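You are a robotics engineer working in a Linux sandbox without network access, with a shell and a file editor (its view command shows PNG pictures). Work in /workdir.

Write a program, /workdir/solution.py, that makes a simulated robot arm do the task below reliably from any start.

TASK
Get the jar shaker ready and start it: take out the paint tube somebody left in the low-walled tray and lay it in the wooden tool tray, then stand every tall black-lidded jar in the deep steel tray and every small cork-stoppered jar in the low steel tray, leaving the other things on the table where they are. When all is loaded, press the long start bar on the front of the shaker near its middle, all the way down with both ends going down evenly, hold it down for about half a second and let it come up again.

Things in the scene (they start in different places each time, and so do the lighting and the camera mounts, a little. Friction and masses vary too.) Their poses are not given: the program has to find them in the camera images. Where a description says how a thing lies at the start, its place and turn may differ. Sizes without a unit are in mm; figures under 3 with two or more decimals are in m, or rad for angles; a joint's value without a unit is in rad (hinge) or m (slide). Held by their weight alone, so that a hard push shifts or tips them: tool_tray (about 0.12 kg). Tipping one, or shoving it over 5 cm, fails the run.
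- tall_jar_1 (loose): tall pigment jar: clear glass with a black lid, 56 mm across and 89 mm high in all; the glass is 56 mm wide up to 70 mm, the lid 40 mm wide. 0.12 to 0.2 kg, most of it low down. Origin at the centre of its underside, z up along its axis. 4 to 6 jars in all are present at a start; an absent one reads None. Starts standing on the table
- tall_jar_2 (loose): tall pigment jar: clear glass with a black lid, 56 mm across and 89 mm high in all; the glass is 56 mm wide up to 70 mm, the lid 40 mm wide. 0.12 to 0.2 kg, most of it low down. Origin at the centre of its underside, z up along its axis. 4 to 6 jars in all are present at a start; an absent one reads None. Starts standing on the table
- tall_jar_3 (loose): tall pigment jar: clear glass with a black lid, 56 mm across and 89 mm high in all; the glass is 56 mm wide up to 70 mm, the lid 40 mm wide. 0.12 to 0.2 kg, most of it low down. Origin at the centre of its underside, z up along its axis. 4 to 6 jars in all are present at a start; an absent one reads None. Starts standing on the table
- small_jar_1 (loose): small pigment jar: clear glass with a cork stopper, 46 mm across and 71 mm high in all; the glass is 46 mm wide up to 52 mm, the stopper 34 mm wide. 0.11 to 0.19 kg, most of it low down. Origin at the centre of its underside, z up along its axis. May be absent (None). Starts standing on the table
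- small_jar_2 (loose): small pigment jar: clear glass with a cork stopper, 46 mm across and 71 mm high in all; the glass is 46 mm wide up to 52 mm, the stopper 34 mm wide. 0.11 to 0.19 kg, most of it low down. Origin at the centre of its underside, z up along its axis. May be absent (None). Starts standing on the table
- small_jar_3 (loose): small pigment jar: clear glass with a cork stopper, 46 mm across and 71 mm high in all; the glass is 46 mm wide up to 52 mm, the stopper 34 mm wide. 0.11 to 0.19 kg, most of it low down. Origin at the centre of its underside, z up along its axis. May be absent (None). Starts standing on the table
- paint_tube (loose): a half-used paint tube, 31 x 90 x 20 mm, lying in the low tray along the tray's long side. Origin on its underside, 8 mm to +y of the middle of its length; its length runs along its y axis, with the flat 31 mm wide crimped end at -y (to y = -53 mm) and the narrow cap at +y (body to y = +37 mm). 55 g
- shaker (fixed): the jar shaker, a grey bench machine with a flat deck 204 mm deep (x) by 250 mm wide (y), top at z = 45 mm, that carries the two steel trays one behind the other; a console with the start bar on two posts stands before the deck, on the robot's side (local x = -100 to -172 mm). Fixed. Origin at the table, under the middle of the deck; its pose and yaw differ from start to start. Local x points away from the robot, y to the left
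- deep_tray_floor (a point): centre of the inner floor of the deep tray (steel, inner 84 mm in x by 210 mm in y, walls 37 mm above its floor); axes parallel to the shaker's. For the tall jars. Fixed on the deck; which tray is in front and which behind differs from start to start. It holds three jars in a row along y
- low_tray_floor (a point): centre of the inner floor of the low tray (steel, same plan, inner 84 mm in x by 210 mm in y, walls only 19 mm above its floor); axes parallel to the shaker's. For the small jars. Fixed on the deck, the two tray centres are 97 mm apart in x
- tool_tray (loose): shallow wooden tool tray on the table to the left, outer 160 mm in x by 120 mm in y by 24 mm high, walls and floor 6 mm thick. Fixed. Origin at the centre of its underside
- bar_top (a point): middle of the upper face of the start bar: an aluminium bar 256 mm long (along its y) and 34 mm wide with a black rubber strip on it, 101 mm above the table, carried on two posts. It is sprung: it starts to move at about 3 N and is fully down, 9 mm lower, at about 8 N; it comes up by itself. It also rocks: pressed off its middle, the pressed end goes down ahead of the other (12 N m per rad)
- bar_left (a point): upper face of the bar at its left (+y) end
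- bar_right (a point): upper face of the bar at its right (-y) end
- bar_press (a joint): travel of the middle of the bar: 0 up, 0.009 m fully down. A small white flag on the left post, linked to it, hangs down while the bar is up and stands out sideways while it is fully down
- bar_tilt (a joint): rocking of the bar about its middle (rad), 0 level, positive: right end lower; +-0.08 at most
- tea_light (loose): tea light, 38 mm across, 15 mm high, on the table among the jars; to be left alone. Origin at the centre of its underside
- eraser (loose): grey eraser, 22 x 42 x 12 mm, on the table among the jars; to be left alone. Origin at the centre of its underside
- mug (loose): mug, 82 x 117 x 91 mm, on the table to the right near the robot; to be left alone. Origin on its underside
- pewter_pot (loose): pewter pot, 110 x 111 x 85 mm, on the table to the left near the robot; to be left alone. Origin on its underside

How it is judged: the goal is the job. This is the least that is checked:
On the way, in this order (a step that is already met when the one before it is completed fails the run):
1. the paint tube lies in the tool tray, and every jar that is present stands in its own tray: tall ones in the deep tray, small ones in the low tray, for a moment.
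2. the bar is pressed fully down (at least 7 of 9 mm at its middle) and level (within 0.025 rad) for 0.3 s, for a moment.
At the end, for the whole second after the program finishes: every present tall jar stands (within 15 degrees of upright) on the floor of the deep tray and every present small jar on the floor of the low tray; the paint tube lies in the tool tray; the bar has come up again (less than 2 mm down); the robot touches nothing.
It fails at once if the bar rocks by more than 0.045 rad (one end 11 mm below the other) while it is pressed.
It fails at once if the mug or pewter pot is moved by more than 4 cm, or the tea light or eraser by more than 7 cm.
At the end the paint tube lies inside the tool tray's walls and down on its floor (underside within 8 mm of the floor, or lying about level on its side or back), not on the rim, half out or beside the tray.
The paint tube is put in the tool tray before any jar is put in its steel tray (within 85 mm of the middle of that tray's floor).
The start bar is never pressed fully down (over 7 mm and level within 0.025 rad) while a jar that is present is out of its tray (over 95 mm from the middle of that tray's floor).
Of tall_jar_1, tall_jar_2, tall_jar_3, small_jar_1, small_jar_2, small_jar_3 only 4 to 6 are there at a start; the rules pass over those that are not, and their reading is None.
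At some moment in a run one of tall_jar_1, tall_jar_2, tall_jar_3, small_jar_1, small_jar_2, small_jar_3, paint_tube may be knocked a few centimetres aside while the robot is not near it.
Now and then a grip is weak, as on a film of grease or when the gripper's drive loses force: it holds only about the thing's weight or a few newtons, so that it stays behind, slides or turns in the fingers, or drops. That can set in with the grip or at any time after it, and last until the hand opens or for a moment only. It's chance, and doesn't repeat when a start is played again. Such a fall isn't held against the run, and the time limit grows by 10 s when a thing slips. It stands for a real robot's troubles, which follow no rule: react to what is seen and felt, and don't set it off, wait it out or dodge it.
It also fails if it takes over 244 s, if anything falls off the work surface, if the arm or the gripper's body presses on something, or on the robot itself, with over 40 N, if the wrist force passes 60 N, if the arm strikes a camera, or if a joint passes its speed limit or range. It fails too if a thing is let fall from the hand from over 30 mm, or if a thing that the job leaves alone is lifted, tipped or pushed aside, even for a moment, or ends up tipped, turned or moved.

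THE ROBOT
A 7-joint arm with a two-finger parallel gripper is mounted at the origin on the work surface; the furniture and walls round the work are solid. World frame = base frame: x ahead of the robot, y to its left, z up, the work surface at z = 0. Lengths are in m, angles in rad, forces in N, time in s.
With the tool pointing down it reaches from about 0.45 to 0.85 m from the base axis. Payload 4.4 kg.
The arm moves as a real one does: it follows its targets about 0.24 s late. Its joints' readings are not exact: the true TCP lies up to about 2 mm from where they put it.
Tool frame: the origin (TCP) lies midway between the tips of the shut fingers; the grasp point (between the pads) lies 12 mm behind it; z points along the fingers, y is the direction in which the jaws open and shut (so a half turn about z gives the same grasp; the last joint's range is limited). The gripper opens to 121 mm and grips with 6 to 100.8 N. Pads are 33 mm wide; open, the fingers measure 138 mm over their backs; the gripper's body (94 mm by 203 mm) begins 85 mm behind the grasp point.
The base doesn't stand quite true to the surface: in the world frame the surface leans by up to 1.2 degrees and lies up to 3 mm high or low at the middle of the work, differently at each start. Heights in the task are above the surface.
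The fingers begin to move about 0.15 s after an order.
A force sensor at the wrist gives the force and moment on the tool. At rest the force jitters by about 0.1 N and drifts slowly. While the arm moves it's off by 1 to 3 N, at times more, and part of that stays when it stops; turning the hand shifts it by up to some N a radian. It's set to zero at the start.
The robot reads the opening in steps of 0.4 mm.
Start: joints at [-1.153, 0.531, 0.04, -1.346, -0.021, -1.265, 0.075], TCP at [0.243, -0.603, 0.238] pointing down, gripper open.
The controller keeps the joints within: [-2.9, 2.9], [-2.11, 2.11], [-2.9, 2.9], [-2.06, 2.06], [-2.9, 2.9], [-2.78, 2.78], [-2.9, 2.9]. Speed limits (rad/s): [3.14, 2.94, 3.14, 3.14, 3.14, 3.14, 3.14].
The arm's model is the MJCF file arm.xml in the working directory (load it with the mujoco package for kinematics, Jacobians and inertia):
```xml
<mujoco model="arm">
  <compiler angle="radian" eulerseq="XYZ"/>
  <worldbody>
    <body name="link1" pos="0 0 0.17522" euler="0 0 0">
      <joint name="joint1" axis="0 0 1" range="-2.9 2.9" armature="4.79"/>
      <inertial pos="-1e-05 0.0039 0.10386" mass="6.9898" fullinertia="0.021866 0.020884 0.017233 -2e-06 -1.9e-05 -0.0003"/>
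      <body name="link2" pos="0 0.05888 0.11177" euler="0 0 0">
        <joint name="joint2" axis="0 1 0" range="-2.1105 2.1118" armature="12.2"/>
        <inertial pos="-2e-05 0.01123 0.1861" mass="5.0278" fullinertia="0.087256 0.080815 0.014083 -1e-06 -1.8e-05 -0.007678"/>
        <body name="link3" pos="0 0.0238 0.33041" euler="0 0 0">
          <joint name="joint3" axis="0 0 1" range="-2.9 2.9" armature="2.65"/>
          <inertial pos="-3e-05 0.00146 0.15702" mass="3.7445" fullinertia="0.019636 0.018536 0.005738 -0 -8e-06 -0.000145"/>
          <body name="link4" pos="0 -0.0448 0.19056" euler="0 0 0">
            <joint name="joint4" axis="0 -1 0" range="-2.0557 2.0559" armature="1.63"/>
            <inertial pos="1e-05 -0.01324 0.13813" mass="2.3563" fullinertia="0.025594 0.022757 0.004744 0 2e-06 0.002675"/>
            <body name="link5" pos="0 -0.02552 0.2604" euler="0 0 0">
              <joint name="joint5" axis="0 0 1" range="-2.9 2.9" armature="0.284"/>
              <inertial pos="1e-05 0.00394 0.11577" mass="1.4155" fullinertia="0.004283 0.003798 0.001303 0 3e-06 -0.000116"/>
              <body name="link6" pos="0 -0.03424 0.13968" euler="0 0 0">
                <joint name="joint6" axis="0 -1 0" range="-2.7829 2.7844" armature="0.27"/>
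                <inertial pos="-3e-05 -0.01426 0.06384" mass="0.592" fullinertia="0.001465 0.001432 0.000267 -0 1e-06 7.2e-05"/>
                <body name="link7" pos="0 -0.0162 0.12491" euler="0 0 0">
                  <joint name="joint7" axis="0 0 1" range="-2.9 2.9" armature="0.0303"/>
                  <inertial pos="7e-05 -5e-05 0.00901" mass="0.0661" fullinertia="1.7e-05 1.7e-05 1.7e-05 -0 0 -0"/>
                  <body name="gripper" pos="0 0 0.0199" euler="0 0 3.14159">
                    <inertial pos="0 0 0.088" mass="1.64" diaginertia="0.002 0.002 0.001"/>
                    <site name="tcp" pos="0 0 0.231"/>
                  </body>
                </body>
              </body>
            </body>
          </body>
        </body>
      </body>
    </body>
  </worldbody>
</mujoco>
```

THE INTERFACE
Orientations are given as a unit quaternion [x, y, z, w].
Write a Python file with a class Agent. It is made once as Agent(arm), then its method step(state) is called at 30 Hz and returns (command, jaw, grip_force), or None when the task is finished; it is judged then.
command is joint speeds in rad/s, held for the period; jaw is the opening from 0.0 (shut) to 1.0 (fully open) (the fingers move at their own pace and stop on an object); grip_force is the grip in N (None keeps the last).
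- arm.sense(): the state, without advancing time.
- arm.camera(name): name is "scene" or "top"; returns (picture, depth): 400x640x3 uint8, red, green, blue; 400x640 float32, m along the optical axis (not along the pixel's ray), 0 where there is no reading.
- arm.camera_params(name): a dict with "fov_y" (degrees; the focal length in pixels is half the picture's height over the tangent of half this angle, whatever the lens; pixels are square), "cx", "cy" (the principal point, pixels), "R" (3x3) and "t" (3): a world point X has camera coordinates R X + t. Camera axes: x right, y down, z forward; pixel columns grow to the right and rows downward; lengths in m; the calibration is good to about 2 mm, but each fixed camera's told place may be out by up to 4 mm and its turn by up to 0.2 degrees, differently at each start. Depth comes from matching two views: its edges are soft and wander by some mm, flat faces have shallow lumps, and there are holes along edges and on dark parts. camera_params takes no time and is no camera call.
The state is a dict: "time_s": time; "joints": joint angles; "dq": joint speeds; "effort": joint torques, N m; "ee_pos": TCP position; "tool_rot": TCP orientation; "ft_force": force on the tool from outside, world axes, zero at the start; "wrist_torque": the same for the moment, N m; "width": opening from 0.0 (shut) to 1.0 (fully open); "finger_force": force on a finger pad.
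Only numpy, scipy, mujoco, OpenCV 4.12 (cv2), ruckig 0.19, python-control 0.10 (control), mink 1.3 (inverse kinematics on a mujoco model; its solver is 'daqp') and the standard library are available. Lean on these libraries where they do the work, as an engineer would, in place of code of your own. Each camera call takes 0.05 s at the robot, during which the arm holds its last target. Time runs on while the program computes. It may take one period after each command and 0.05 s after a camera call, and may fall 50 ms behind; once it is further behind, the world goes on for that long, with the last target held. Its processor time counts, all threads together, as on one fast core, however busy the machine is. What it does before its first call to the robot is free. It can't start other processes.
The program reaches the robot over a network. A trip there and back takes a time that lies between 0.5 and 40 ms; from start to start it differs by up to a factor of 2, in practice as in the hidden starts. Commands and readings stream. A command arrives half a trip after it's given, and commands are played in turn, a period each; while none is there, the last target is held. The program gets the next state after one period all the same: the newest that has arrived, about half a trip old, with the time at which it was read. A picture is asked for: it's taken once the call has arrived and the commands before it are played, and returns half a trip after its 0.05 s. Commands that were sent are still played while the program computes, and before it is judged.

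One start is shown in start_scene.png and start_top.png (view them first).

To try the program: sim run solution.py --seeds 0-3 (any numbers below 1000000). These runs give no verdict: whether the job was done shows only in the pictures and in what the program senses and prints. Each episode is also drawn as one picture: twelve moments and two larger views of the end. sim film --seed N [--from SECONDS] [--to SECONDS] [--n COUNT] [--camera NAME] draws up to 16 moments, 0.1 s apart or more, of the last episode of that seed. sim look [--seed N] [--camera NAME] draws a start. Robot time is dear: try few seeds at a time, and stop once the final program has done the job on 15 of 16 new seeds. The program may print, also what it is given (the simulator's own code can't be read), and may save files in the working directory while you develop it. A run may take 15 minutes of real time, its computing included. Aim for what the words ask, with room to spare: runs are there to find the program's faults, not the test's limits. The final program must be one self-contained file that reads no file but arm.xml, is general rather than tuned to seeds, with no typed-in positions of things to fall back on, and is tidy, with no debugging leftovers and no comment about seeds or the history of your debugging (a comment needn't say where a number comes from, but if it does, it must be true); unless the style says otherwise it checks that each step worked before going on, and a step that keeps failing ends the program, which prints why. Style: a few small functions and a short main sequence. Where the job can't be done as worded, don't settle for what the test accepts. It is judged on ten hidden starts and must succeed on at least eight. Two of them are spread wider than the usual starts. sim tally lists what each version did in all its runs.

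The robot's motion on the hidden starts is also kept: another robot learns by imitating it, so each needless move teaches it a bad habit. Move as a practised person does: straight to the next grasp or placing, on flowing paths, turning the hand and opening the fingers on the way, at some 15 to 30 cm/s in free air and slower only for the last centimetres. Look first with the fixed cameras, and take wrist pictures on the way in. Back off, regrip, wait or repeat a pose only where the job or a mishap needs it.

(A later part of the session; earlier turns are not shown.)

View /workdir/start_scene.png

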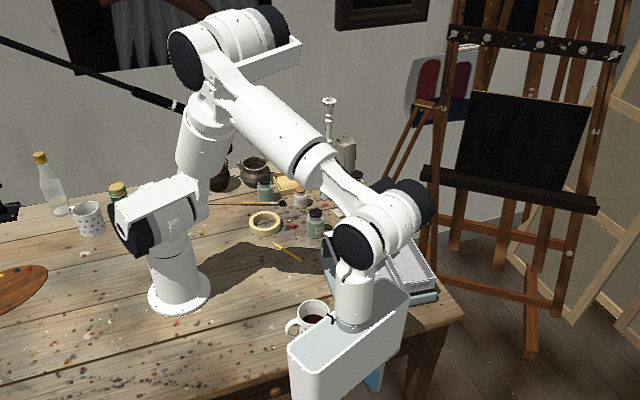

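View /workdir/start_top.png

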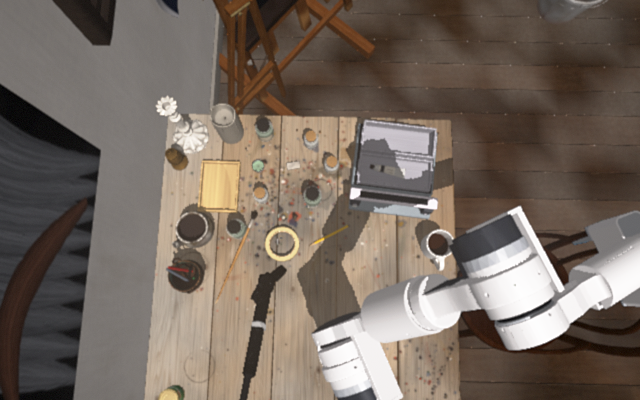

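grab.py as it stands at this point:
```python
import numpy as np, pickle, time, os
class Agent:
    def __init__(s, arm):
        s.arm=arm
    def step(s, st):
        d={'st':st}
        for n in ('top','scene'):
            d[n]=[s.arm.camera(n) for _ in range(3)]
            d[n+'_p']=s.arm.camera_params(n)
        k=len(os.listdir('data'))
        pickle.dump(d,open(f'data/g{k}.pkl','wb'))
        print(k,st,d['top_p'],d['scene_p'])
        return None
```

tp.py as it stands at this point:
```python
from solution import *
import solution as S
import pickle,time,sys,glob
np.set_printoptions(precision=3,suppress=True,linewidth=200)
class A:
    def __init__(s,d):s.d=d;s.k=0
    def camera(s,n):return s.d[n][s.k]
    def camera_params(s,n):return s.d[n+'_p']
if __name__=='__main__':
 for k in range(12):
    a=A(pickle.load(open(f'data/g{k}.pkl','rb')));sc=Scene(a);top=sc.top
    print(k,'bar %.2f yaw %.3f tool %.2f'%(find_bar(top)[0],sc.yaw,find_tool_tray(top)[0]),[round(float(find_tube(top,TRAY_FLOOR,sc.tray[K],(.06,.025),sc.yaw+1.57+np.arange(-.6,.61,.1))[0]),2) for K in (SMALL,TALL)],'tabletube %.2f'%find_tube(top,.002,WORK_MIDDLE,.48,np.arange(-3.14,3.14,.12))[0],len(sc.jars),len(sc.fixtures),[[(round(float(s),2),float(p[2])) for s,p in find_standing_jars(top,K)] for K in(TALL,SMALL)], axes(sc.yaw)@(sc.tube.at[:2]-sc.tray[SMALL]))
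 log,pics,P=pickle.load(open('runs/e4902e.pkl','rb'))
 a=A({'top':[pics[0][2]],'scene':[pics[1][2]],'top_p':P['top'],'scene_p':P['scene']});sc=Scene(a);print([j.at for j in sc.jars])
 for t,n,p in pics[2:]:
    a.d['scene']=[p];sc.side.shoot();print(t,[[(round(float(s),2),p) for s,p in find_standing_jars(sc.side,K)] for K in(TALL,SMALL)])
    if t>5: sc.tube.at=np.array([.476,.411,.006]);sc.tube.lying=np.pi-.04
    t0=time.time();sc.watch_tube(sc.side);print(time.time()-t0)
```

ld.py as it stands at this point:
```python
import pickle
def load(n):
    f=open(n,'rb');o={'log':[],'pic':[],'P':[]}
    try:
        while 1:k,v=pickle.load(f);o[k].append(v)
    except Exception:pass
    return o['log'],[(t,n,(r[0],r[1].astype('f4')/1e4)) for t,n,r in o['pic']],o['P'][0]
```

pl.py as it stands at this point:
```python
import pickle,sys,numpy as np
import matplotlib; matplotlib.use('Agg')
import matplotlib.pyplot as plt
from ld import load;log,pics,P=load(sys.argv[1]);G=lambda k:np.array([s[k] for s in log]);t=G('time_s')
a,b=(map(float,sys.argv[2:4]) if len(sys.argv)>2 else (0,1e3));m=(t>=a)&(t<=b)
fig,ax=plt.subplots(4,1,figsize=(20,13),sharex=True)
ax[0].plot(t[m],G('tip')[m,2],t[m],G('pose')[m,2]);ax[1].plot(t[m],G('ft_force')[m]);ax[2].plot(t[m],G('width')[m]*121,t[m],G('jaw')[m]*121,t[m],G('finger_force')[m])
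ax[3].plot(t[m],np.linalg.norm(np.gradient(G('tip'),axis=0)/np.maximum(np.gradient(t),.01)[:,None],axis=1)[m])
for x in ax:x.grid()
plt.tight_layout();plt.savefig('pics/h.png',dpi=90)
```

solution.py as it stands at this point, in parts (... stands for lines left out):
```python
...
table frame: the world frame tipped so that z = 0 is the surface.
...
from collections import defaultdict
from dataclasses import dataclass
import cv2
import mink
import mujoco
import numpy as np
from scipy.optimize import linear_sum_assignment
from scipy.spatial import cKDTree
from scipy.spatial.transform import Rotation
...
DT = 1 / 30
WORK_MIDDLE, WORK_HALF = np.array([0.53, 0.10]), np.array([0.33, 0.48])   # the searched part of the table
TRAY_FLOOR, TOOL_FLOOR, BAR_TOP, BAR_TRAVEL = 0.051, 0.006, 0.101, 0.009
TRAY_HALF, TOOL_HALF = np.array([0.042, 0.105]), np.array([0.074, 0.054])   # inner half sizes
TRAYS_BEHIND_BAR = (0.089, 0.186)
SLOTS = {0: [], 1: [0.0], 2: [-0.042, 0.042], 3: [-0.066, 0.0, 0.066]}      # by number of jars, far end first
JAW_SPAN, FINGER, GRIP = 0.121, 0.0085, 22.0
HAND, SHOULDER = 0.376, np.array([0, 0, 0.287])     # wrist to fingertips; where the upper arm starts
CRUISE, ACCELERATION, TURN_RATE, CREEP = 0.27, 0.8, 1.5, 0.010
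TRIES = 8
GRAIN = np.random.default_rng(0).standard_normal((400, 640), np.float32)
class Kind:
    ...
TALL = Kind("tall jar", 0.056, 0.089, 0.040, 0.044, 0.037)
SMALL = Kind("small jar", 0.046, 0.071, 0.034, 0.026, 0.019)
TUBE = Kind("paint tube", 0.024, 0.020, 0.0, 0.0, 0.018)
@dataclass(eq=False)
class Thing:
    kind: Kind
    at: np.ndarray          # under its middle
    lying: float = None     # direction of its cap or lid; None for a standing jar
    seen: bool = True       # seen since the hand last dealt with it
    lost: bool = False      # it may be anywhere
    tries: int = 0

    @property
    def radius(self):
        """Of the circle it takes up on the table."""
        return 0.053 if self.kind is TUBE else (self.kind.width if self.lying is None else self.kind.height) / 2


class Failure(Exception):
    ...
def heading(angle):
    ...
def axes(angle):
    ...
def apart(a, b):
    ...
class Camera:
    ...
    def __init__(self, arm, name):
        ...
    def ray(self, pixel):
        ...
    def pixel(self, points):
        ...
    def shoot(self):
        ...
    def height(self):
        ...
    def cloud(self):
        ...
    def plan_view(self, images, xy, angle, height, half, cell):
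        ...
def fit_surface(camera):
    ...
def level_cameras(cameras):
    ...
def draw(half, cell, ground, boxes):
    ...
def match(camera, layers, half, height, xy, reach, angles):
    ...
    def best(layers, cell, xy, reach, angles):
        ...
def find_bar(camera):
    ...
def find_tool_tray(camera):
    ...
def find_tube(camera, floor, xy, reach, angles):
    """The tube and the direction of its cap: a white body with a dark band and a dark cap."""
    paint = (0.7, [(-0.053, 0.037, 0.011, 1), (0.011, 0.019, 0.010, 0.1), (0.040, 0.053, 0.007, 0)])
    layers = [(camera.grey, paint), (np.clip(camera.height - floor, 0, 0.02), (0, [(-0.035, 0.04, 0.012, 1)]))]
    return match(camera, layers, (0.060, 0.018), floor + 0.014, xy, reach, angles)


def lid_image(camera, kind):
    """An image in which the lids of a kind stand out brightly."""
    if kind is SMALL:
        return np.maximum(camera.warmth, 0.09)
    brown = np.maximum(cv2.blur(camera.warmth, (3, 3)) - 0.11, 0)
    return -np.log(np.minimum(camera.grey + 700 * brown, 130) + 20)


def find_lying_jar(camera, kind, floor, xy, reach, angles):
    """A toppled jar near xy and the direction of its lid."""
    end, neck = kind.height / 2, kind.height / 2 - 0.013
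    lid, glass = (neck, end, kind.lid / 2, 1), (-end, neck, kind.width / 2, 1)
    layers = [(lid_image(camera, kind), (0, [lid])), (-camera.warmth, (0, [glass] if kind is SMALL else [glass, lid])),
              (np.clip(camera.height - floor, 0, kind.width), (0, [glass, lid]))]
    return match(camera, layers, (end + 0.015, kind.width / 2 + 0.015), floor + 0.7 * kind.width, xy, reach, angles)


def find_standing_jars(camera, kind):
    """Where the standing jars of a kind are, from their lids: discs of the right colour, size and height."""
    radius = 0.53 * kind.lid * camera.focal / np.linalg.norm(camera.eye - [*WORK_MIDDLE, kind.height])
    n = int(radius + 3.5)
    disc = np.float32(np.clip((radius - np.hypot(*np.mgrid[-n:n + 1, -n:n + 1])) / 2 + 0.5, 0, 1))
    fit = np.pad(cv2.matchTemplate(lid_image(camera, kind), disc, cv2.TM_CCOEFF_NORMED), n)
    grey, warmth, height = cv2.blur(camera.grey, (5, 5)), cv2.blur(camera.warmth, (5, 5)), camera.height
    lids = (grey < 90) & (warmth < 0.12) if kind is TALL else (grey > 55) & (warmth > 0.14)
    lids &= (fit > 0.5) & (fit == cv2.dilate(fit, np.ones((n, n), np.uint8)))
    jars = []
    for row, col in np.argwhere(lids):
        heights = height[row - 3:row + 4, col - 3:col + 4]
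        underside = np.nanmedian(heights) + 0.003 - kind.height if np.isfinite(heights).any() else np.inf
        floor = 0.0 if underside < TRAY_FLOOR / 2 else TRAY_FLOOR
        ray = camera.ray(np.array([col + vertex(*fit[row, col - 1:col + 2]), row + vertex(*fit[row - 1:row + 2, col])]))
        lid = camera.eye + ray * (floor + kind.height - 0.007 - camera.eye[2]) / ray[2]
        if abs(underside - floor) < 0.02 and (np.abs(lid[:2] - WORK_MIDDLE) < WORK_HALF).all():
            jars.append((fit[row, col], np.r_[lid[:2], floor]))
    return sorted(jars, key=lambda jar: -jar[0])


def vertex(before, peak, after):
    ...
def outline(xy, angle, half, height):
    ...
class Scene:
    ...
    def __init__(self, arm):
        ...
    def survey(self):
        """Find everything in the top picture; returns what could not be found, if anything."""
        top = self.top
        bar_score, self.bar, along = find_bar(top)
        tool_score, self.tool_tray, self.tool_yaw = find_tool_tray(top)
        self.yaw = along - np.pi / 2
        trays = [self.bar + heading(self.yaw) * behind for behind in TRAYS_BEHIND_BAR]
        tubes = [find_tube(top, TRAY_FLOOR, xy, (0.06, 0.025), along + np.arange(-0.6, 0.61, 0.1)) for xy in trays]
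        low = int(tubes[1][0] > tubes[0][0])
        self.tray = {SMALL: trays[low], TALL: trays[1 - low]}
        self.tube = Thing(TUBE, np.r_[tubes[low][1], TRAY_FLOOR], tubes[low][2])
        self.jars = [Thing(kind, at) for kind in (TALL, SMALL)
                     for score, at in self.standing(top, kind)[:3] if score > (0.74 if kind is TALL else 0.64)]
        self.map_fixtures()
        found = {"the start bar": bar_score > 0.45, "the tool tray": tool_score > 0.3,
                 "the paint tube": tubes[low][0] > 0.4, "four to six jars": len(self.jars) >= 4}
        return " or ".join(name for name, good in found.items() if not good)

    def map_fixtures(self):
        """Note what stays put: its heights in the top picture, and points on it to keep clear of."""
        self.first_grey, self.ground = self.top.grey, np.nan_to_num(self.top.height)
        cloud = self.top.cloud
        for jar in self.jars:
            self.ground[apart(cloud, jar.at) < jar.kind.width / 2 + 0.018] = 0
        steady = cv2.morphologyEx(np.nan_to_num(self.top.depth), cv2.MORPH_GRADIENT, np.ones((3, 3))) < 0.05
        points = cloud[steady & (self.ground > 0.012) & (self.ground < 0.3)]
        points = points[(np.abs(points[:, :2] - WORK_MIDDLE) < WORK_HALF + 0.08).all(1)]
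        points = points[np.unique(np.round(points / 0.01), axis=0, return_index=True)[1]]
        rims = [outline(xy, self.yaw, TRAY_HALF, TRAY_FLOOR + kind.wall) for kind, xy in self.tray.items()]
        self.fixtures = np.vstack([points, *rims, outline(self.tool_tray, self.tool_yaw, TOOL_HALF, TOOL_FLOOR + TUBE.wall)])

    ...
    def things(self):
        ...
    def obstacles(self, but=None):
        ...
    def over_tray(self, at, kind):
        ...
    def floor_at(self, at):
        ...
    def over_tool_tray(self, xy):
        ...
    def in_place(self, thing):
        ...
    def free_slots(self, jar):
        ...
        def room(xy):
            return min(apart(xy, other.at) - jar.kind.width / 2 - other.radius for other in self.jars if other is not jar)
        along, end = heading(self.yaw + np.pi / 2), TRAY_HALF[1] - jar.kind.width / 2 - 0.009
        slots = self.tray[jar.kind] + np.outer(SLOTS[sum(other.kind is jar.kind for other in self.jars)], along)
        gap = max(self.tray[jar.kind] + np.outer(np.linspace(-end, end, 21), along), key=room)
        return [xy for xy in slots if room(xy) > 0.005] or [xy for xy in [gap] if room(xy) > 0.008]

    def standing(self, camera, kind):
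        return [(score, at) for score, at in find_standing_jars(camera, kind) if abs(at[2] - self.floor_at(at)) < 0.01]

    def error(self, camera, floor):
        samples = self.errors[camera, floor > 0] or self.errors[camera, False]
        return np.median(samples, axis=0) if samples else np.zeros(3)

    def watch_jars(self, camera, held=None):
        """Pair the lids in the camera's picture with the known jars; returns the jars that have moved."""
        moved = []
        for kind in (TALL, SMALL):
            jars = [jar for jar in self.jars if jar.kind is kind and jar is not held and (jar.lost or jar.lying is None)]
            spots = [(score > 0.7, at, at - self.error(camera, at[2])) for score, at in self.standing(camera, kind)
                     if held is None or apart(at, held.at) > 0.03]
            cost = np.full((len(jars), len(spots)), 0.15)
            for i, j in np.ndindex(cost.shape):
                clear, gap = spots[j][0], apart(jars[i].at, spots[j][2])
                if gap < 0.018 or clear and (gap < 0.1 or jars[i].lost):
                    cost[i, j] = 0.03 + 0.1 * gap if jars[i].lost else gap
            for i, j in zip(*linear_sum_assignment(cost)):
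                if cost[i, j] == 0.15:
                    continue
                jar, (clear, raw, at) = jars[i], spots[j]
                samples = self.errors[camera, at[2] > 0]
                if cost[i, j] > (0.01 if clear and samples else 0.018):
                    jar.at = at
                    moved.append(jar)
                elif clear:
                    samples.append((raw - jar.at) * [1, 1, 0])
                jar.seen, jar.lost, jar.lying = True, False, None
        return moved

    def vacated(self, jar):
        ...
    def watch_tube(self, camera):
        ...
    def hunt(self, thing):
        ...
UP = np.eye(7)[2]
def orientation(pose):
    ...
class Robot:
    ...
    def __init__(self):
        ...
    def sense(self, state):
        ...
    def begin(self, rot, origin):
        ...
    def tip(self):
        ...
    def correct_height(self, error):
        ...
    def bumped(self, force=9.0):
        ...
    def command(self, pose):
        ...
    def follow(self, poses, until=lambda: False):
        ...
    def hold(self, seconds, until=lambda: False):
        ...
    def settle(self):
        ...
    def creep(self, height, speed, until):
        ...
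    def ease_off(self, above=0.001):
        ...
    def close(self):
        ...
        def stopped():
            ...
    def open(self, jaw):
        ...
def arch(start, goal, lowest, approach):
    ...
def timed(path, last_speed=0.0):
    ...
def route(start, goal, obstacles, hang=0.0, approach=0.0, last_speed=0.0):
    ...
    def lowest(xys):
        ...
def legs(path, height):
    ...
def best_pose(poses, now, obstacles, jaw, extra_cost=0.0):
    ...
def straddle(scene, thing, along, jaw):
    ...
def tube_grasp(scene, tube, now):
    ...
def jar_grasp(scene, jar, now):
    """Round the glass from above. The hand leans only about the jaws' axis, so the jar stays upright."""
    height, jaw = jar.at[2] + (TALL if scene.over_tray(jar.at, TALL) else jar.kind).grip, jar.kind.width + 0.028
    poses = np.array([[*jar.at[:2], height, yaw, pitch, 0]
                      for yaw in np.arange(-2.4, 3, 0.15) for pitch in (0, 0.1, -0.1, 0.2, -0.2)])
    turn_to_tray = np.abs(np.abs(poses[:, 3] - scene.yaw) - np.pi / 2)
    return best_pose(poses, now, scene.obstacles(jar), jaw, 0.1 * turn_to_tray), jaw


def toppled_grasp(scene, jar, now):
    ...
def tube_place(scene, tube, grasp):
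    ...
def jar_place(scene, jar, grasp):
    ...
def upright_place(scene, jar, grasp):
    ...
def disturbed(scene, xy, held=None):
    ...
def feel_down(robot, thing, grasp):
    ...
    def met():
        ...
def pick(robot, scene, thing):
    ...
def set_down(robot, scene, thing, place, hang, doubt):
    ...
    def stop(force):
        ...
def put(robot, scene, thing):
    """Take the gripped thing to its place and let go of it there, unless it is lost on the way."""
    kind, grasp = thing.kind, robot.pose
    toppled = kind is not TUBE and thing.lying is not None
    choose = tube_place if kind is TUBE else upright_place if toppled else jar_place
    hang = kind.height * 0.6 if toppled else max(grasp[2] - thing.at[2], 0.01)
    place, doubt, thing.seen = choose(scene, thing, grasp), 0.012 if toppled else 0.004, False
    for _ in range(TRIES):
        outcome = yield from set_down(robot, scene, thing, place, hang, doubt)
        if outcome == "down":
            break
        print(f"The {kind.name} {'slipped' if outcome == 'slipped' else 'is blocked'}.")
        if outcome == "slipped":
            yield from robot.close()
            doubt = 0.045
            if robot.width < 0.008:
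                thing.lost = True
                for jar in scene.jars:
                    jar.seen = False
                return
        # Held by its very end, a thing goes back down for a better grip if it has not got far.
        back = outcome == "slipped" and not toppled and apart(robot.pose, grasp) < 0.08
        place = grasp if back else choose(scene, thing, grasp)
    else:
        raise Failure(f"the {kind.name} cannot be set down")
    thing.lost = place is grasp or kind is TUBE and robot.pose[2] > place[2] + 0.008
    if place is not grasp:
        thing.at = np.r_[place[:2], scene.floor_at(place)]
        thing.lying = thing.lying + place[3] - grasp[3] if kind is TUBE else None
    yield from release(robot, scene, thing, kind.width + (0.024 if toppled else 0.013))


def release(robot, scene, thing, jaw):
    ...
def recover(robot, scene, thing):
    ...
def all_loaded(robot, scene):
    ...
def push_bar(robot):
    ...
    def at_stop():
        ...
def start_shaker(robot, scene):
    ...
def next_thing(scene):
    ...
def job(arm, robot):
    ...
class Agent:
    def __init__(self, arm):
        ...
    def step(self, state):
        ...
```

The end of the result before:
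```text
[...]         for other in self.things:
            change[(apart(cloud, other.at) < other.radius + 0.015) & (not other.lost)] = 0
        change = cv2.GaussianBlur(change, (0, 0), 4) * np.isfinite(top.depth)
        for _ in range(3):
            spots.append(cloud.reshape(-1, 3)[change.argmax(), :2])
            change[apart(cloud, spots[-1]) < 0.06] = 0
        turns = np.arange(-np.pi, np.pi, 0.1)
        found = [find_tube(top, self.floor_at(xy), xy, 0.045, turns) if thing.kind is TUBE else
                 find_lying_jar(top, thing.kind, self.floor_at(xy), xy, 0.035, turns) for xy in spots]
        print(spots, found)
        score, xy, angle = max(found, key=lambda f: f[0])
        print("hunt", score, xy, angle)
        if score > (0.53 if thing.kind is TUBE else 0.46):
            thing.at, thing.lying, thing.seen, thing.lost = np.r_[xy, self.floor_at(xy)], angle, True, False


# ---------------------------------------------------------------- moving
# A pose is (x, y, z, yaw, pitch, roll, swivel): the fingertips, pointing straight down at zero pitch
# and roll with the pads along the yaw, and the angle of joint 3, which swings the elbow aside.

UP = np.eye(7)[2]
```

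```bash
cd /workdir; mkdir -p d2; cat > grab.py <<'E'
import numpy as np, pickle, zlib
class Agent:
    def __init__(s, arm): s.arm=arm
    def step(s, st):
        d={'st':st}
        for n in ('top','scene'):
            d[n]=[s.arm.camera(n)]; d[n+'_p']=s.arm.camera_params(n)
        pickle.dump(d,open('d2/%06x.pkl'%(zlib.crc32(np.array(d['top_p']['t']).tobytes())&0xffffff),'wb'))
E
sim run grab.py --seeds 100-129 >/dev/null; cat > mg.py <<'E'
from tp import *
ims=[]
for f in sorted(glob.glob('d2/*.pkl')):
    a=A(pickle.load(open(f,'rb')));sc=Scene(a);top=sc.top
    print(f[3:9],'bar %.2f'%find_bar(top)[0],sc.bar,'%.2f tool %.2f'%(sc.yaw,find_tool_tray(top)[0]),sc.tool_tray,'%.2f'%sc.tool_yaw,[round(float(find_tube(top,TRAY_FLOOR,sc.tray[K],(.06,.025),sc.yaw+1.57+np.arange(-.6,.61,.1))[0]),2) for K in (SMALL,TALL)],len(sc.jars),[[round(float(s),2) for s,p in sc.standing(top,K)] for K in(TALL,SMALL)], axes(sc.yaw)@(sc.tube.at[:2]-sc.tray[SMALL]))
    im=a.d['top'][0][0][...,::-1].copy()
    w=cv2.blur(top.warmth,(5,5));h=cv2.blur(sc.ground,(5,5));tab=(abs(h)<.01)
    low=(h>.003)&(h<.02)&(w<.55*np.median(w[tab]));im[low]=(255,0,255)
    for j in sc.jars:cv2.circle(im,tuple(top.pixel((j.at+[0,0,j.kind.height])[None])[0].round().astype(int).tolist()),3,(0,0,255) if j.kind is TALL else (255,0,0),-1)
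    cv2.polylines(im,[top.pixel(outline(sc.tool_tray,sc.tool_yaw,TOOL_HALF,.024))[[0,19,39,20]].round().astype('i4')],True,(0,255,0))
    ims.append(im[105:275,150:470])
cv2.imwrite('pics/s.png',np.vstack([np.hstack(ims[i:i+5]) for i in range(0,30,5)]))
E
python mg.py
```

View /workdir/pics/s.png

```text
15bcbc bar 0.80 [ 0.418 -0.103] -0.13 tool 0.77 [0.507 0.394] 0.08 [0.68, 0.33] 5 [[0.93, 0.91, 0.58, 0.51], [0.89, 0.88, 0.87]] [0.002 0.028]
167eaf bar 0.73 [ 0.439 -0.139] -0.04 tool 0.70 [0.51  0.325] 0.04 [0.73, 0.28] 4 [[0.91, 0.9, 0.55], [0.92, 0.88]] [0.001 0.02 ]
24fe03 bar 0.73 [ 0.416 -0.182] 0.04 tool 0.79 [0.417 0.443] 0.04 [0.78, 0.37] 5 [[0.94, 0.93, 0.92], [0.88, 0.84]] [ 0.001 -0.024]
294b86 bar 0.72 [ 0.419 -0.176] 0.03 tool 0.82 [0.42  0.502] -0.05 [0.68, 0.36] 4 [[0.89, 0.88, 0.6, 0.55], [0.88, 0.81]] [ 0.001 -0.013]
441021 bar 0.60 [ 0.43  -0.148] -0.03 tool 0.79 [0.471 0.386] -0.03 [0.74, 0.29] 4 [[0.93, 0.6], [0.93, 0.92, 0.86]] [-0.003  0.021]
46c00c bar 0.80 [ 0.434 -0.163] 0.06 tool 0.72 [0.424 0.436] -0.06 [0.63, 0.39] 5 [[0.9, 0.9, 0.6], [0.9, 0.9, 0.81]] [-0.001 -0.027]
4f8de5 bar 0.75 [ 0.415 -0.184] 0.11 tool 0.81 [0.381 0.406] -0.02 [0.67, 0.38] 5 [[0.93, 0.91, 0.61, 0.51], [0.89, 0.88, 0.86]] [0.002 0.028]
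510f6f bar 0.67 [ 0.437 -0.164] -0.09 tool 0.82 [0.419 0.51 ] 0.04 [0.64, 0.39] 4 [[0.9, 0.88, 0.58], [0.8, 0.79]] [0.001 0.02 ]
5769bb bar 0.74 [ 0.442 -0.164] 0.02 tool 0.71 [0.5   0.406] 0.03 [0.69, 0.33] 4 [[0.9, 0.9, 0.59], [0.92, 0.84]] [0.001 0.   ]
615e0b bar 0.72 [ 0.424 -0.185] 0.11 tool 0.82 [0.404 0.505] -0.04 [0.58, 0.35] 6 [[0.91, 0.89, 0.87, 0.6], [0.86, 0.86, 0.85]] [ 0.009 -0.025]
797763 bar 0.76 [ 0.422 -0.133] -0.06 tool 0.69 [0.518 0.417] 0.02 [0.72, 0.36] 6 [[0.9, 0.88, 0.88, 0.52], [0.88, 0.88, 0.85]] [0.    0.018]
8a6c99 bar 0.67 [ 0.443 -0.116] -0.10 tool 0.72 [0.497 0.38 ] -0.04 [0.62, 0.33] 5 [[0.9, 0.9, 0.57], [0.89, 0.89, 0.8]] [ 0.001 -0.018]
8fa415 bar 0.77 [ 0.426 -0.127] -0.05 tool 0.80 [0.476 0.393] -0.01 [0.67, 0.41] 6 [[0.93, 0.92, 0.9, 0.57, 0.53], [0.91, 0.85, 0.81]] [0.002 0.012]
a124cc bar 0.74 [ 0.438 -0.182] -0.01 tool 0.74 [0.483 0.391] -0.00 [0.61, 0.37] 6 [[0.94, 0.93, 0.9, 0.7], [0.9, 0.89, 0.82]] [-0.004  0.029]
aaa1c7 bar 0.69 [ 0.433 -0.122] -0.10 tool 0.85 [0.387 0.492] 0.05 [0.72, 0.31] 5 [[0.92, 0.91, 0.57], [0.89, 0.88, 0.83]] [-0.     0.016]
ab431d bar 0.75 [ 0.436 -0.108] -0.08 tool 0.80 [0.394 0.457] 0.05 [0.76, 0.37] 5 [[0.92, 0.9, 0.62, 0.51], [0.91, 0.87, 0.86]] [0.002 0.012]
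ab7933 bar 0.77 [ 0.417 -0.139] 0.12 tool 0.74 [0.477 0.407] 0.01 [0.67, 0.32] 4 [[0.91, 0.9, 0.59, 0.53], [0.9, 0.87]] [-0.002  0.028]
b415df bar 0.76 [ 0.432 -0.157] 0.09 tool 0.77 [0.438 0.414] 0.06 [0.73, 0.37] 5 [[0.9, 0.89, 0.75, 0.62, 0.54, 0.51], [0.86, 0.84]] [-0.004 -0.002]
b4ed6c bar 0.75 [ 0.441 -0.139] 0.07 tool 0.71 [0.453 0.428] -0.07 [0.7, 0.31] 5 [[0.91, 0.9, 0.81, 0.57], [0.88, 0.84]] [-0.001  0.029]
bac3a5 bar 0.76 [ 0.416 -0.138] 0.13 tool 0.79 [0.423 0.393] -0.00 [0.68, 0.27] 6 [[0.92, 0.9, 0.9, 0.59], [0.89, 0.87, 0.83]] [-0.003 -0.024]
bc8662 bar 0.73 [ 0.423 -0.173] 0.10 tool 0.63 [0.481 0.413] 0.07 [0.7, 0.3] 4 [[0.88, 0.81, 0.59, 0.53], [0.89, 0.89]] [ 0.001 -0.004]
c3c78a bar 0.75 [ 0.435 -0.167] -0.04 tool 0.79 [0.506 0.402] -0.00 [0.59, 0.37] 5 [[0.89, 0.88], [0.92, 0.84, 0.84]] [-0.001 -0.029]
cb5403 bar 0.81 [ 0.434 -0.109] -0.00 tool 0.76 [0.405 0.503] 0.01 [0.67, 0.27] 4 [[0.91, 0.88, 0.59, 0.54], [0.88, 0.88]] [ 0.003 -0.017]
e1127d bar 0.75 [ 0.433 -0.163] -0.08 tool 0.79 [0.439 0.407] -0.07 [0.7, 0.33] 5 [[0.89, 0.88, 0.5], [0.91, 0.89, 0.87]] [-0.001  0.008]
e11a56 bar 0.79 [ 0.428 -0.185] 0.06 tool 0.56 [0.509 0.409] 0.08 [0.62, 0.26] 4 [[0.91, 0.89, 0.88, 0.63, 0.5], [0.9]] [-0.003  0.003]
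e2d96a bar 0.73 [ 0.436 -0.191] 0.04 tool 0.79 [0.385 0.47 ] -0.06 [0.65, 0.34] 5 [[0.9, 0.9, 0.87, 0.6, 0.53, 0.53], [0.92, 0.91]] [ 0.001 -0.009]
ece769 bar 0.79 [ 0.433 -0.15 ] -0.00 tool 0.85 [0.397 0.499] 0.03 [0.72, 0.41] 4 [[0.9, 0.9, 0.88, 0.6], [0.9]] [ 0.    -0.026]
f0e768 bar 0.76 [ 0.435 -0.14 ] -0.09 tool 0.60 [0.506 0.309] 0.03 [0.71, 0.35] 5 [[0.87, 0.86, 0.86, 0.61, 0.54], [0.89, 0.8]] [ 0.001 -0.016]
f5bef3 bar 0.63 [ 0.437 -0.131] -0.13 tool 0.80 [0.42 0.39] 0.05 [0.71, 0.31] 4 [[0.88, 0.59, 0.5], [0.85, 0.84, 0.84]] [-0.001  0.009]
ff0cff bar 0.77 [ 0.428 -0.171] 0.02 tool 0.84 [0.416 0.47 ] 0.02 [0.8, 0.35] 4 [[0.93, 0.92, 0.88, 0.61], [0.88]] [-0.     0.027]
```

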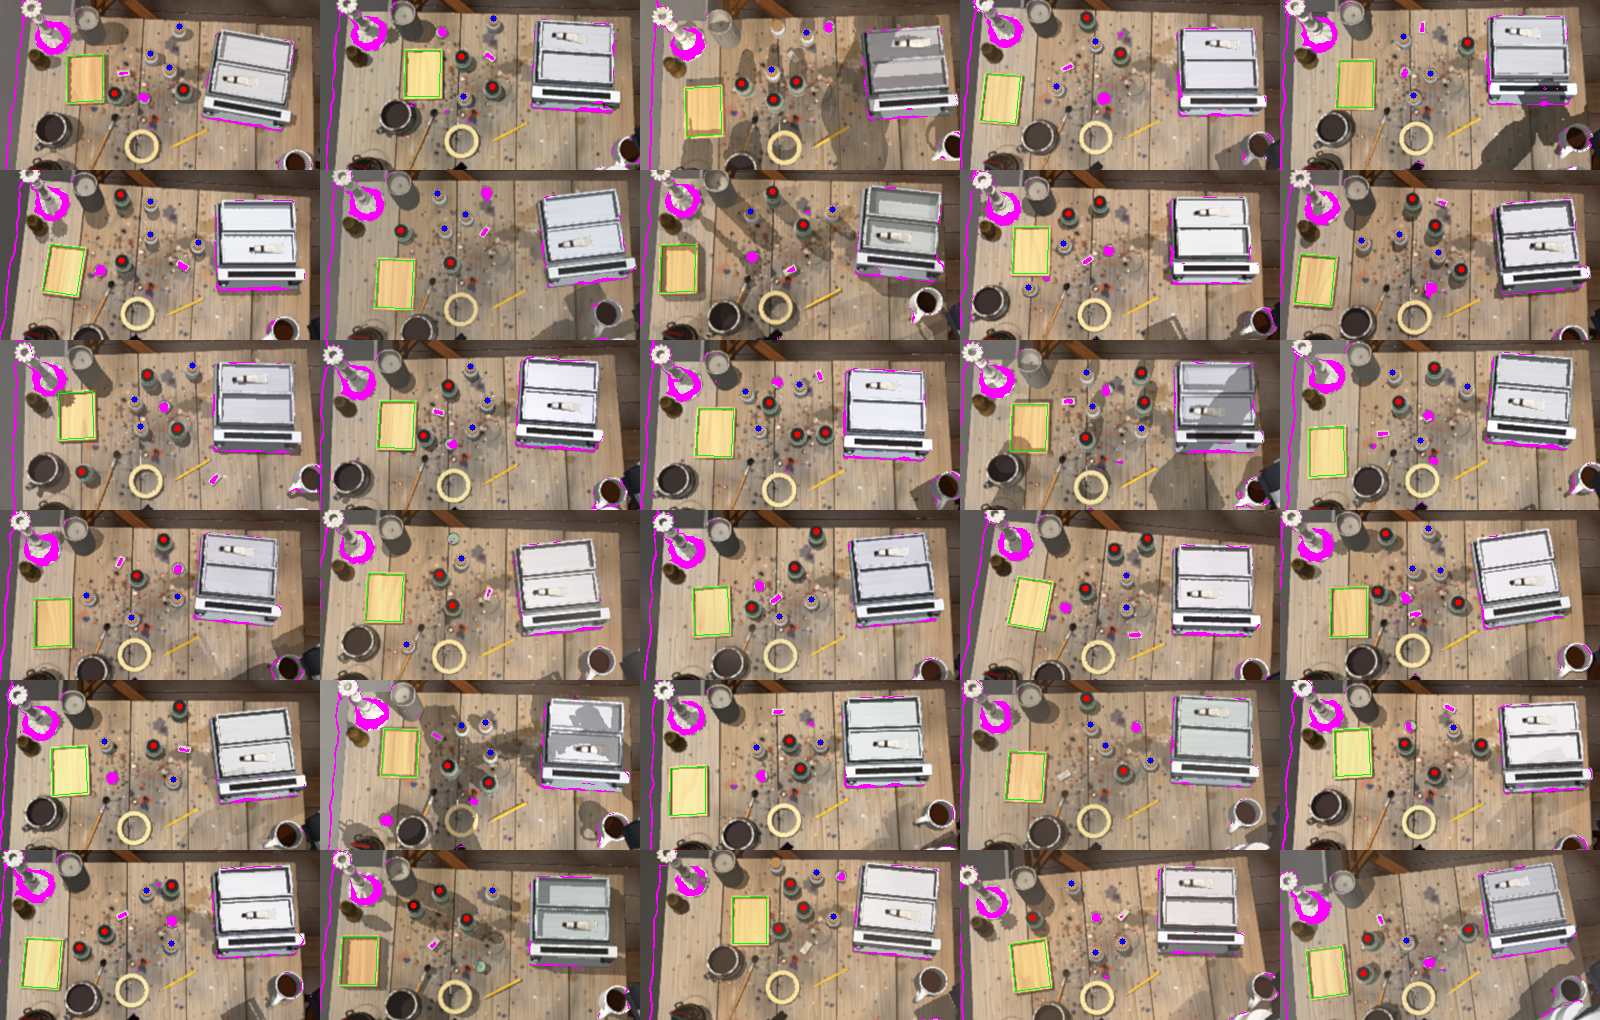

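```bash
cd /workdir; cat > z.py <<'E'
from tp import *
import matplotlib; matplotlib.use('Agg')
import matplotlib.pyplot as plt
fig,ax=plt.subplots(5,3,figsize=(19,18))
for i,n in enumerate(('24fe03','f0e768','b415df','a124cc','b4ed6c')):
    a=A(pickle.load(open(f'd2/{n}.pkl','rb')));sc=Scene(a);t=sc.top
    for x,im,kw in zip(ax[i],(a.d['top'][0][0],t.warmth,t.height),({},dict(vmin=0,vmax=.35,cmap='turbo'),dict(vmin=-.02,vmax=.12,cmap='turbo'))):
        x.imshow(im,**kw);x.set_xlim(190,370);x.set_ylim(205,95)
    for K in(TALL,SMALL):
        for s,p in find_standing_jars(t,K):
            u=t.pixel((p+[0,0,K.height])[None])[0];ax[i,0].text(u[0],u[1],'%s%.2f'%(K.name[0],s),color='r',clip_on=True)
plt.tight_layout();plt.savefig('pics/h.png',dpi=90)
E
python z.py
```

View /workdir/pics/h.png

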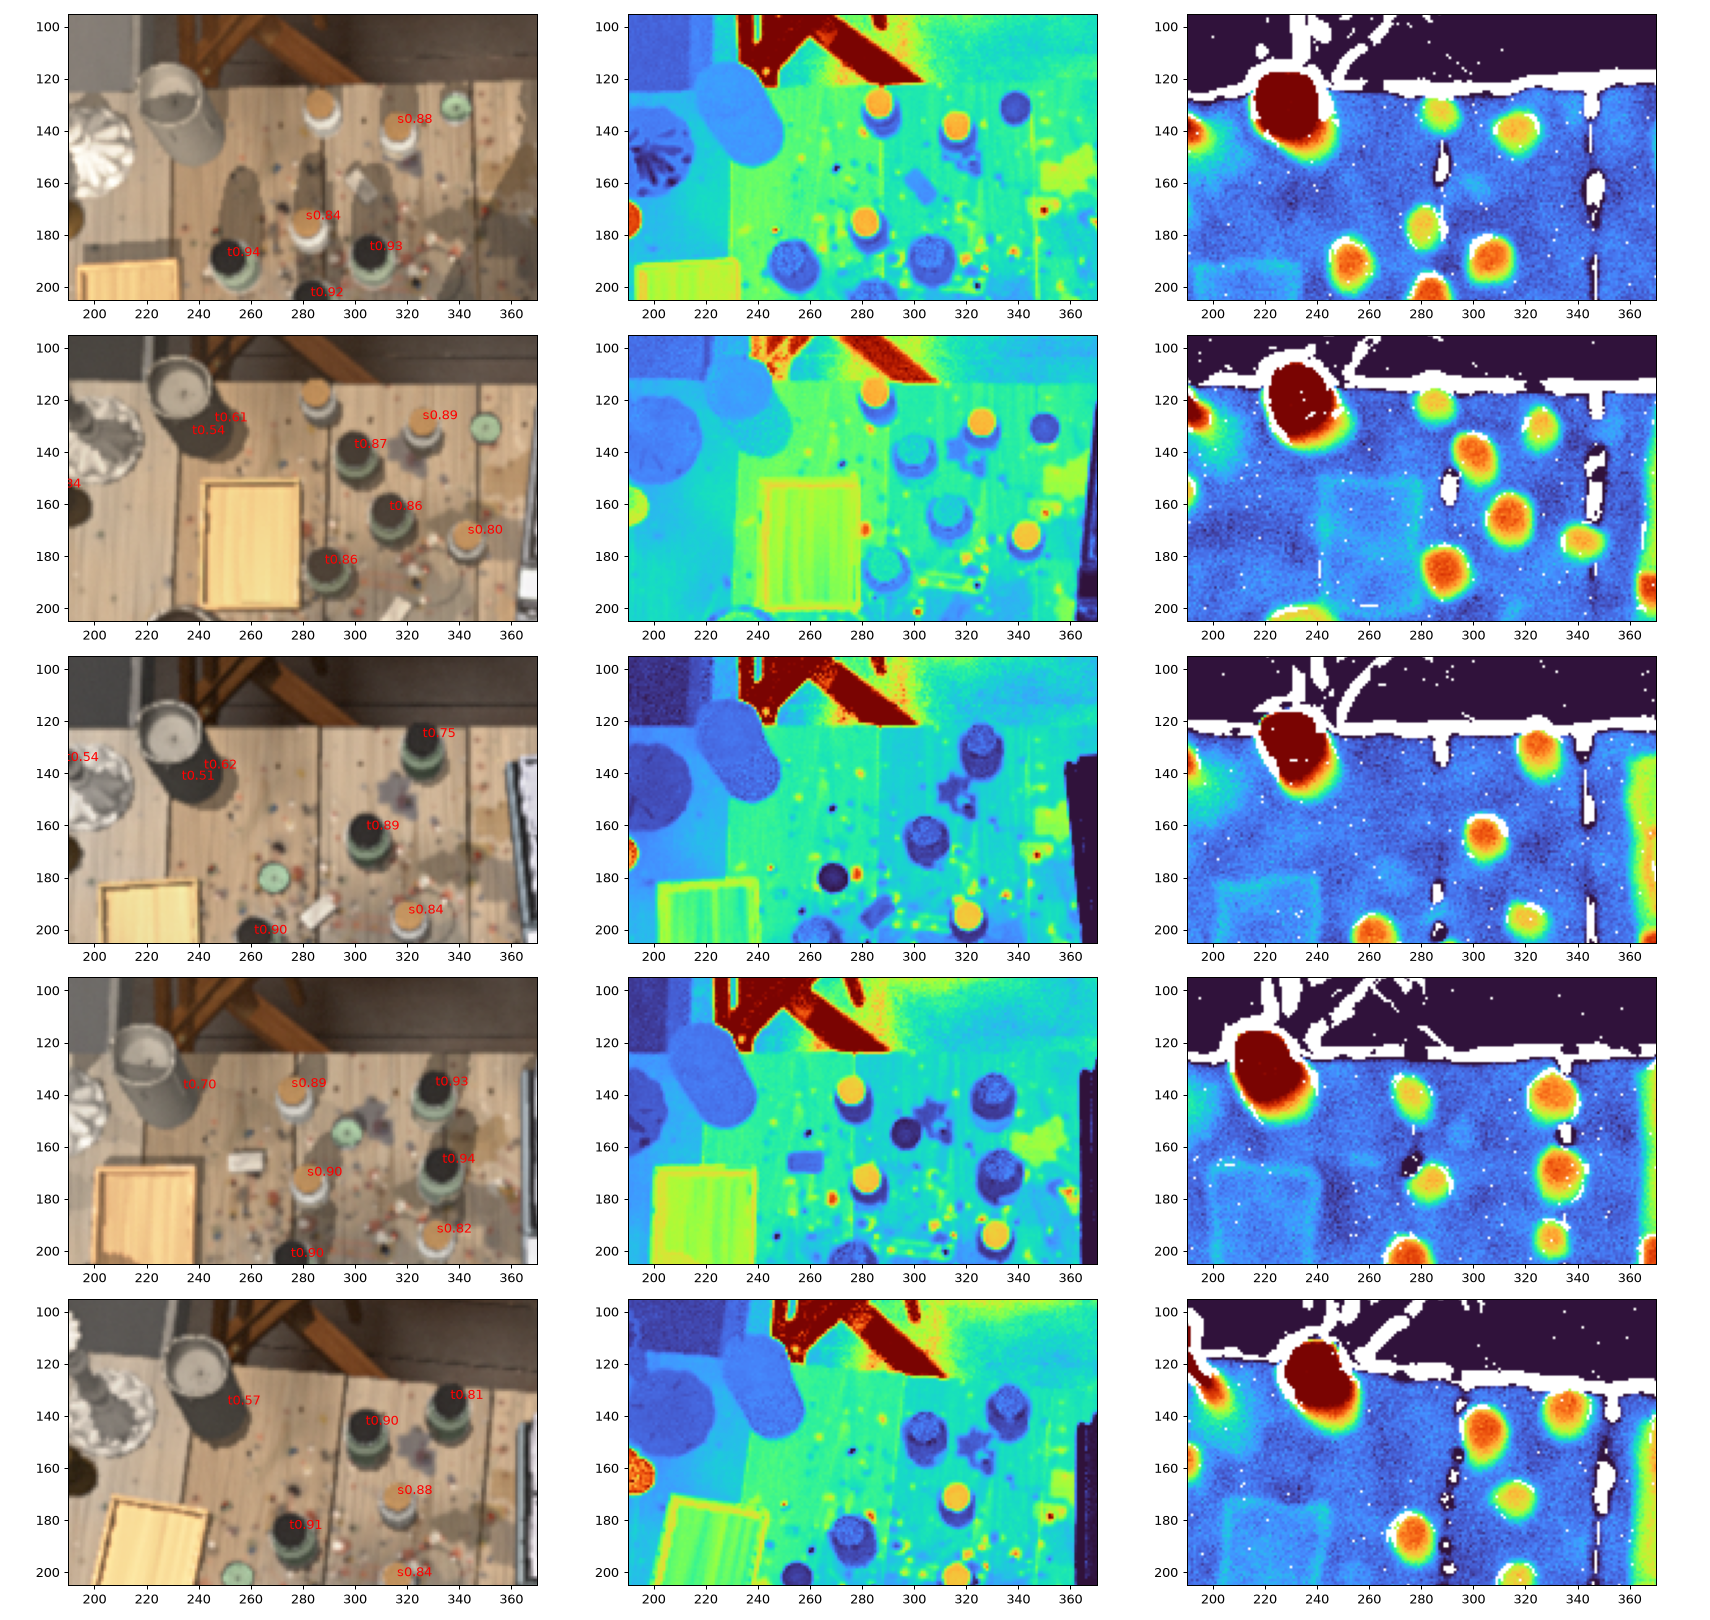

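```bash
cd /workdir; python - <<'E'
s=open('solution.py').read()
def rep(a,b):
    global s
    assert s.count(a)==1,a
    s=s.replace(a,b)
def cut(a,b,new):
    global s
    i=s.index(a);j=s.index(b,i);s=s[:i]+new+s[j:]
cut("def lid_image","def find_lying_jar",'''def lid_image(camera, kind):
    """An image in which the lids of a kind stand out, and the dark browns and the floor round the table do not."""
    if kind is SMALL:
        image = np.maximum(np.minimum(camera.warmth, 0.58 - camera.warmth) - 0.09, 0) * np.clip(camera.grey / 50 - 0.8, 0, 1)
    else:
        brown = np.maximum(cv2.blur(camera.warmth, (3, 3)) - 0.11, 0)
        image = np.log(150 / np.minimum(camera.grey + 700 * brown + 20, 150))
    return np.where(camera.height < -0.2, np.float32(0), image)


''')
rep("""        heights = height[row - 3:row + 4, col - 3:col + 4]
        underside = np.nanmedian(heights) + 0.003 - kind.height if np.isfinite(heights).any() else np.inf
""","""        heights = height[row - n:row + n + 1, col - n:col + n + 1][disc > 0]
        heights = heights[heights > 0.02]
        underside = np.percentile(heights, 70) + 0.002 - kind.height if len(heights) else np.inf
""")
cut("    def standing(","    def error(",'''    def standing(self, camera, kind):
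        """(score, position) of the jars in the camera's picture, but for lookalikes on other things."""
        jars = [(score, at) for score, at in find_standing_jars(camera, kind) if abs(at[2] - self.floor_at(at)) < 0.01]
        return [(score, at) for score, at in jars if np.sum(apart(self.tall_fixtures, at) < 0.022) < 3]

''')
rep("""        self.jars = [Thing(kind, at) for kind in (TALL, SMALL)
                     for score, at in self.standing(top, kind)[:3] if score > (0.74 if kind is TALL else 0.64)]
""","""        self.tall_fixtures = top.cloud[(top.height > TALL.height + 0.03) & (top.height < 0.3)]
        self.jars = [Thing(kind, at) for kind in (TALL, SMALL) for score, at in self.standing(top, kind)[:3] if score > 0.63]
""")
rep("""        points = cloud[steady & (self.ground > 0.012) & (self.ground < 0.3)]
""","""        # Flat things hardly show in depth, but they are greyer than the table.
        warmth, rise = cv2.blur(self.top.warmth, (5, 5)), cv2.blur(self.ground, (5, 5))
        flat = (rise > 0.002) & (rise < 0.012) & (warmth < 0.6 * np.median(warmth[np.abs(rise) < 0.01]))
        cloud[flat, 2] = 0.015
        points = cloud[steady & (flat | (self.ground > 0.012)) & (self.ground < 0.3)]
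""")
# guessed positions
rep("    tries: int = 0\n","    guessed: bool = False   # its position is only where it was let go of\n    tries: int = 0\n")
rep("if cost[i, j] > (0.01 if clear and samples else 0.018):\n                    jar.at = at","if cost[i, j] > (0.018 if not (clear and samples) else 0.004 if jar.guessed else 0.01):\n                    jar.at, jar.guessed = at, False")
rep("    thing.lost = place is grasp","    thing.guessed = toppled\n    thing.lost = place is grasp")
rep("(0, 0.1, -0.1, 0.2, -0.2)","(0, 0.1, -0.1, 0.2, -0.2, 0.3, -0.3)")
open('solution.py','w').write(s)
E
cat > mg2.py <<'E'
from tp import *
from ld import load
for f in sorted(glob.glob('d2/*.pkl'))+sorted(glob.glob('data/*')):
    a=A(pickle.load(open(f,'rb')));sc=Scene(a);top=sc.top
    print(f[3:9],len(sc.jars),[[round(float(s),2) for s,p in sc.standing(top,K)] for K in(TALL,SMALL)],[round(float(np.sort(apart(sc.tall_fixtures,j.at))[2]),3) for j in sc.jars if np.sort(apart(sc.tall_fixtures,j.at))[2]<.05])
E
python mg2.py
```

```text
15bcbc 5 [[0.93, 0.91], [0.9, 0.89, 0.88, 0.56]] []
167eaf 4 [[0.91, 0.9], [0.93, 0.88]] []
24fe03 6 [[0.94, 0.93, 0.92], [0.88, 0.85, 0.84, 0.6, 0.6, 0.54]] []
294b86 4 [[0.89, 0.88], [0.88, 0.81, 0.61, 0.54]] []
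441021 4 [[0.93], [0.93, 0.92, 0.86]] []
46c00c 5 [[0.9, 0.9], [0.9, 0.9, 0.81]] []
4f8de5 5 [[0.93, 0.91], [0.89, 0.88, 0.86]] []
510f6f 5 [[0.9, 0.88, 0.58], [0.81, 0.79, 0.66, 0.65, 0.59, 0.5]] []
5769bb 4 [[0.9, 0.9, 0.54], [0.92, 0.84, 0.52]] []
615e0b 6 [[0.91, 0.89, 0.87], [0.86, 0.86, 0.85, 0.53]] []
797763 6 [[0.9, 0.88, 0.88], [0.88, 0.88, 0.85]] []
8a6c99 5 [[0.9, 0.9], [0.89, 0.89, 0.81]] []
8fa415 6 [[0.93, 0.92, 0.9], [0.91, 0.85, 0.82]] []
a124cc 6 [[0.94, 0.93, 0.9], [0.9, 0.89, 0.83, 0.57]] []
aaa1c7 5 [[0.92, 0.91, 0.58, 0.54], [0.89, 0.88, 0.83]] []
ab431d 5 [[0.92, 0.9], [0.91, 0.87, 0.86, 0.56]] []
ab7933 4 [[0.91, 0.9], [0.9, 0.87]] []
b415df 5 [[0.9, 0.89, 0.87], [0.86, 0.84]] []
b4ed6c 5 [[0.91, 0.9, 0.85], [0.88, 0.84, 0.63, 0.52]] []
bac3a5 6 [[0.92, 0.9, 0.9], [0.89, 0.89, 0.87]] []
bc8662 4 [[0.88, 0.85], [0.89, 0.89, 0.51]] []
c3c78a 5 [[0.89, 0.88], [0.92, 0.85, 0.84, 0.6, 0.51]] []
cb5403 4 [[0.91, 0.88], [0.88, 0.88]] []
e1127d 5 [[0.88, 0.88], [0.91, 0.89, 0.87, 0.63]] []
e11a56 4 [[0.91, 0.89, 0.88], [0.9, 0.52]] []
e2d96a 5 [[0.9, 0.9, 0.87, 0.54], [0.92, 0.91]] []
ece769 4 [[0.9, 0.9, 0.88], [0.9, 0.5]] []
f0e768 6 [[0.87, 0.86, 0.86], [0.89, 0.89, 0.8]] []
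f5bef3 4 [[0.88], [0.85, 0.84, 0.84, 0.57, 0.53]] []
ff0cff 4 [[0.93, 0.92, 0.88], [0.89, 0.59, 0.54, 0.51]] []
a/g0.p 4 [[0.9, 0.9], [0.91, 0.86]] []
a/g1.p 6 [[0.9, 0.9, 0.88, 0.68, 0.58], [0.88, 0.88, 0.8, 0.53]] []
a/g10. 5 [[0.96, 0.88, 0.62], [0.92, 0.86, 0.86, 0.55, 0.52]] []
a/g11. 4 [[0.9, 0.89], [0.88, 0.88]] []
a/g2.p 4 [[0.93, 0.91], [0.89, 0.88, 0.53]] []
a/g3.p 4 [[0.87, 0.86], [0.81, 0.75]] []
a/g4.p 4 [[0.9], [0.91, 0.89, 0.87, 0.55, 0.51]] []
a/g5.p 6 [[0.89, 0.88, 0.87], [0.89, 0.8, 0.79, 0.58, 0.53]] []
a/g6.p 6 [[0.92, 0.92, 0.91], [0.9, 0.87, 0.86]] []
a/g7.p 5 [[0.93, 0.89, 0.56], [0.9, 0.88, 0.87]] []
a/g8.p 5 [[0.92, 0.89, 0.89, 0.71], [0.88, 0.84, 0.57, 0.55, 0.53]] []
a/g9.p 4 [[0.91, 0.9, 0.89], [0.85, 0.61, 0.55]] [0.047]
```

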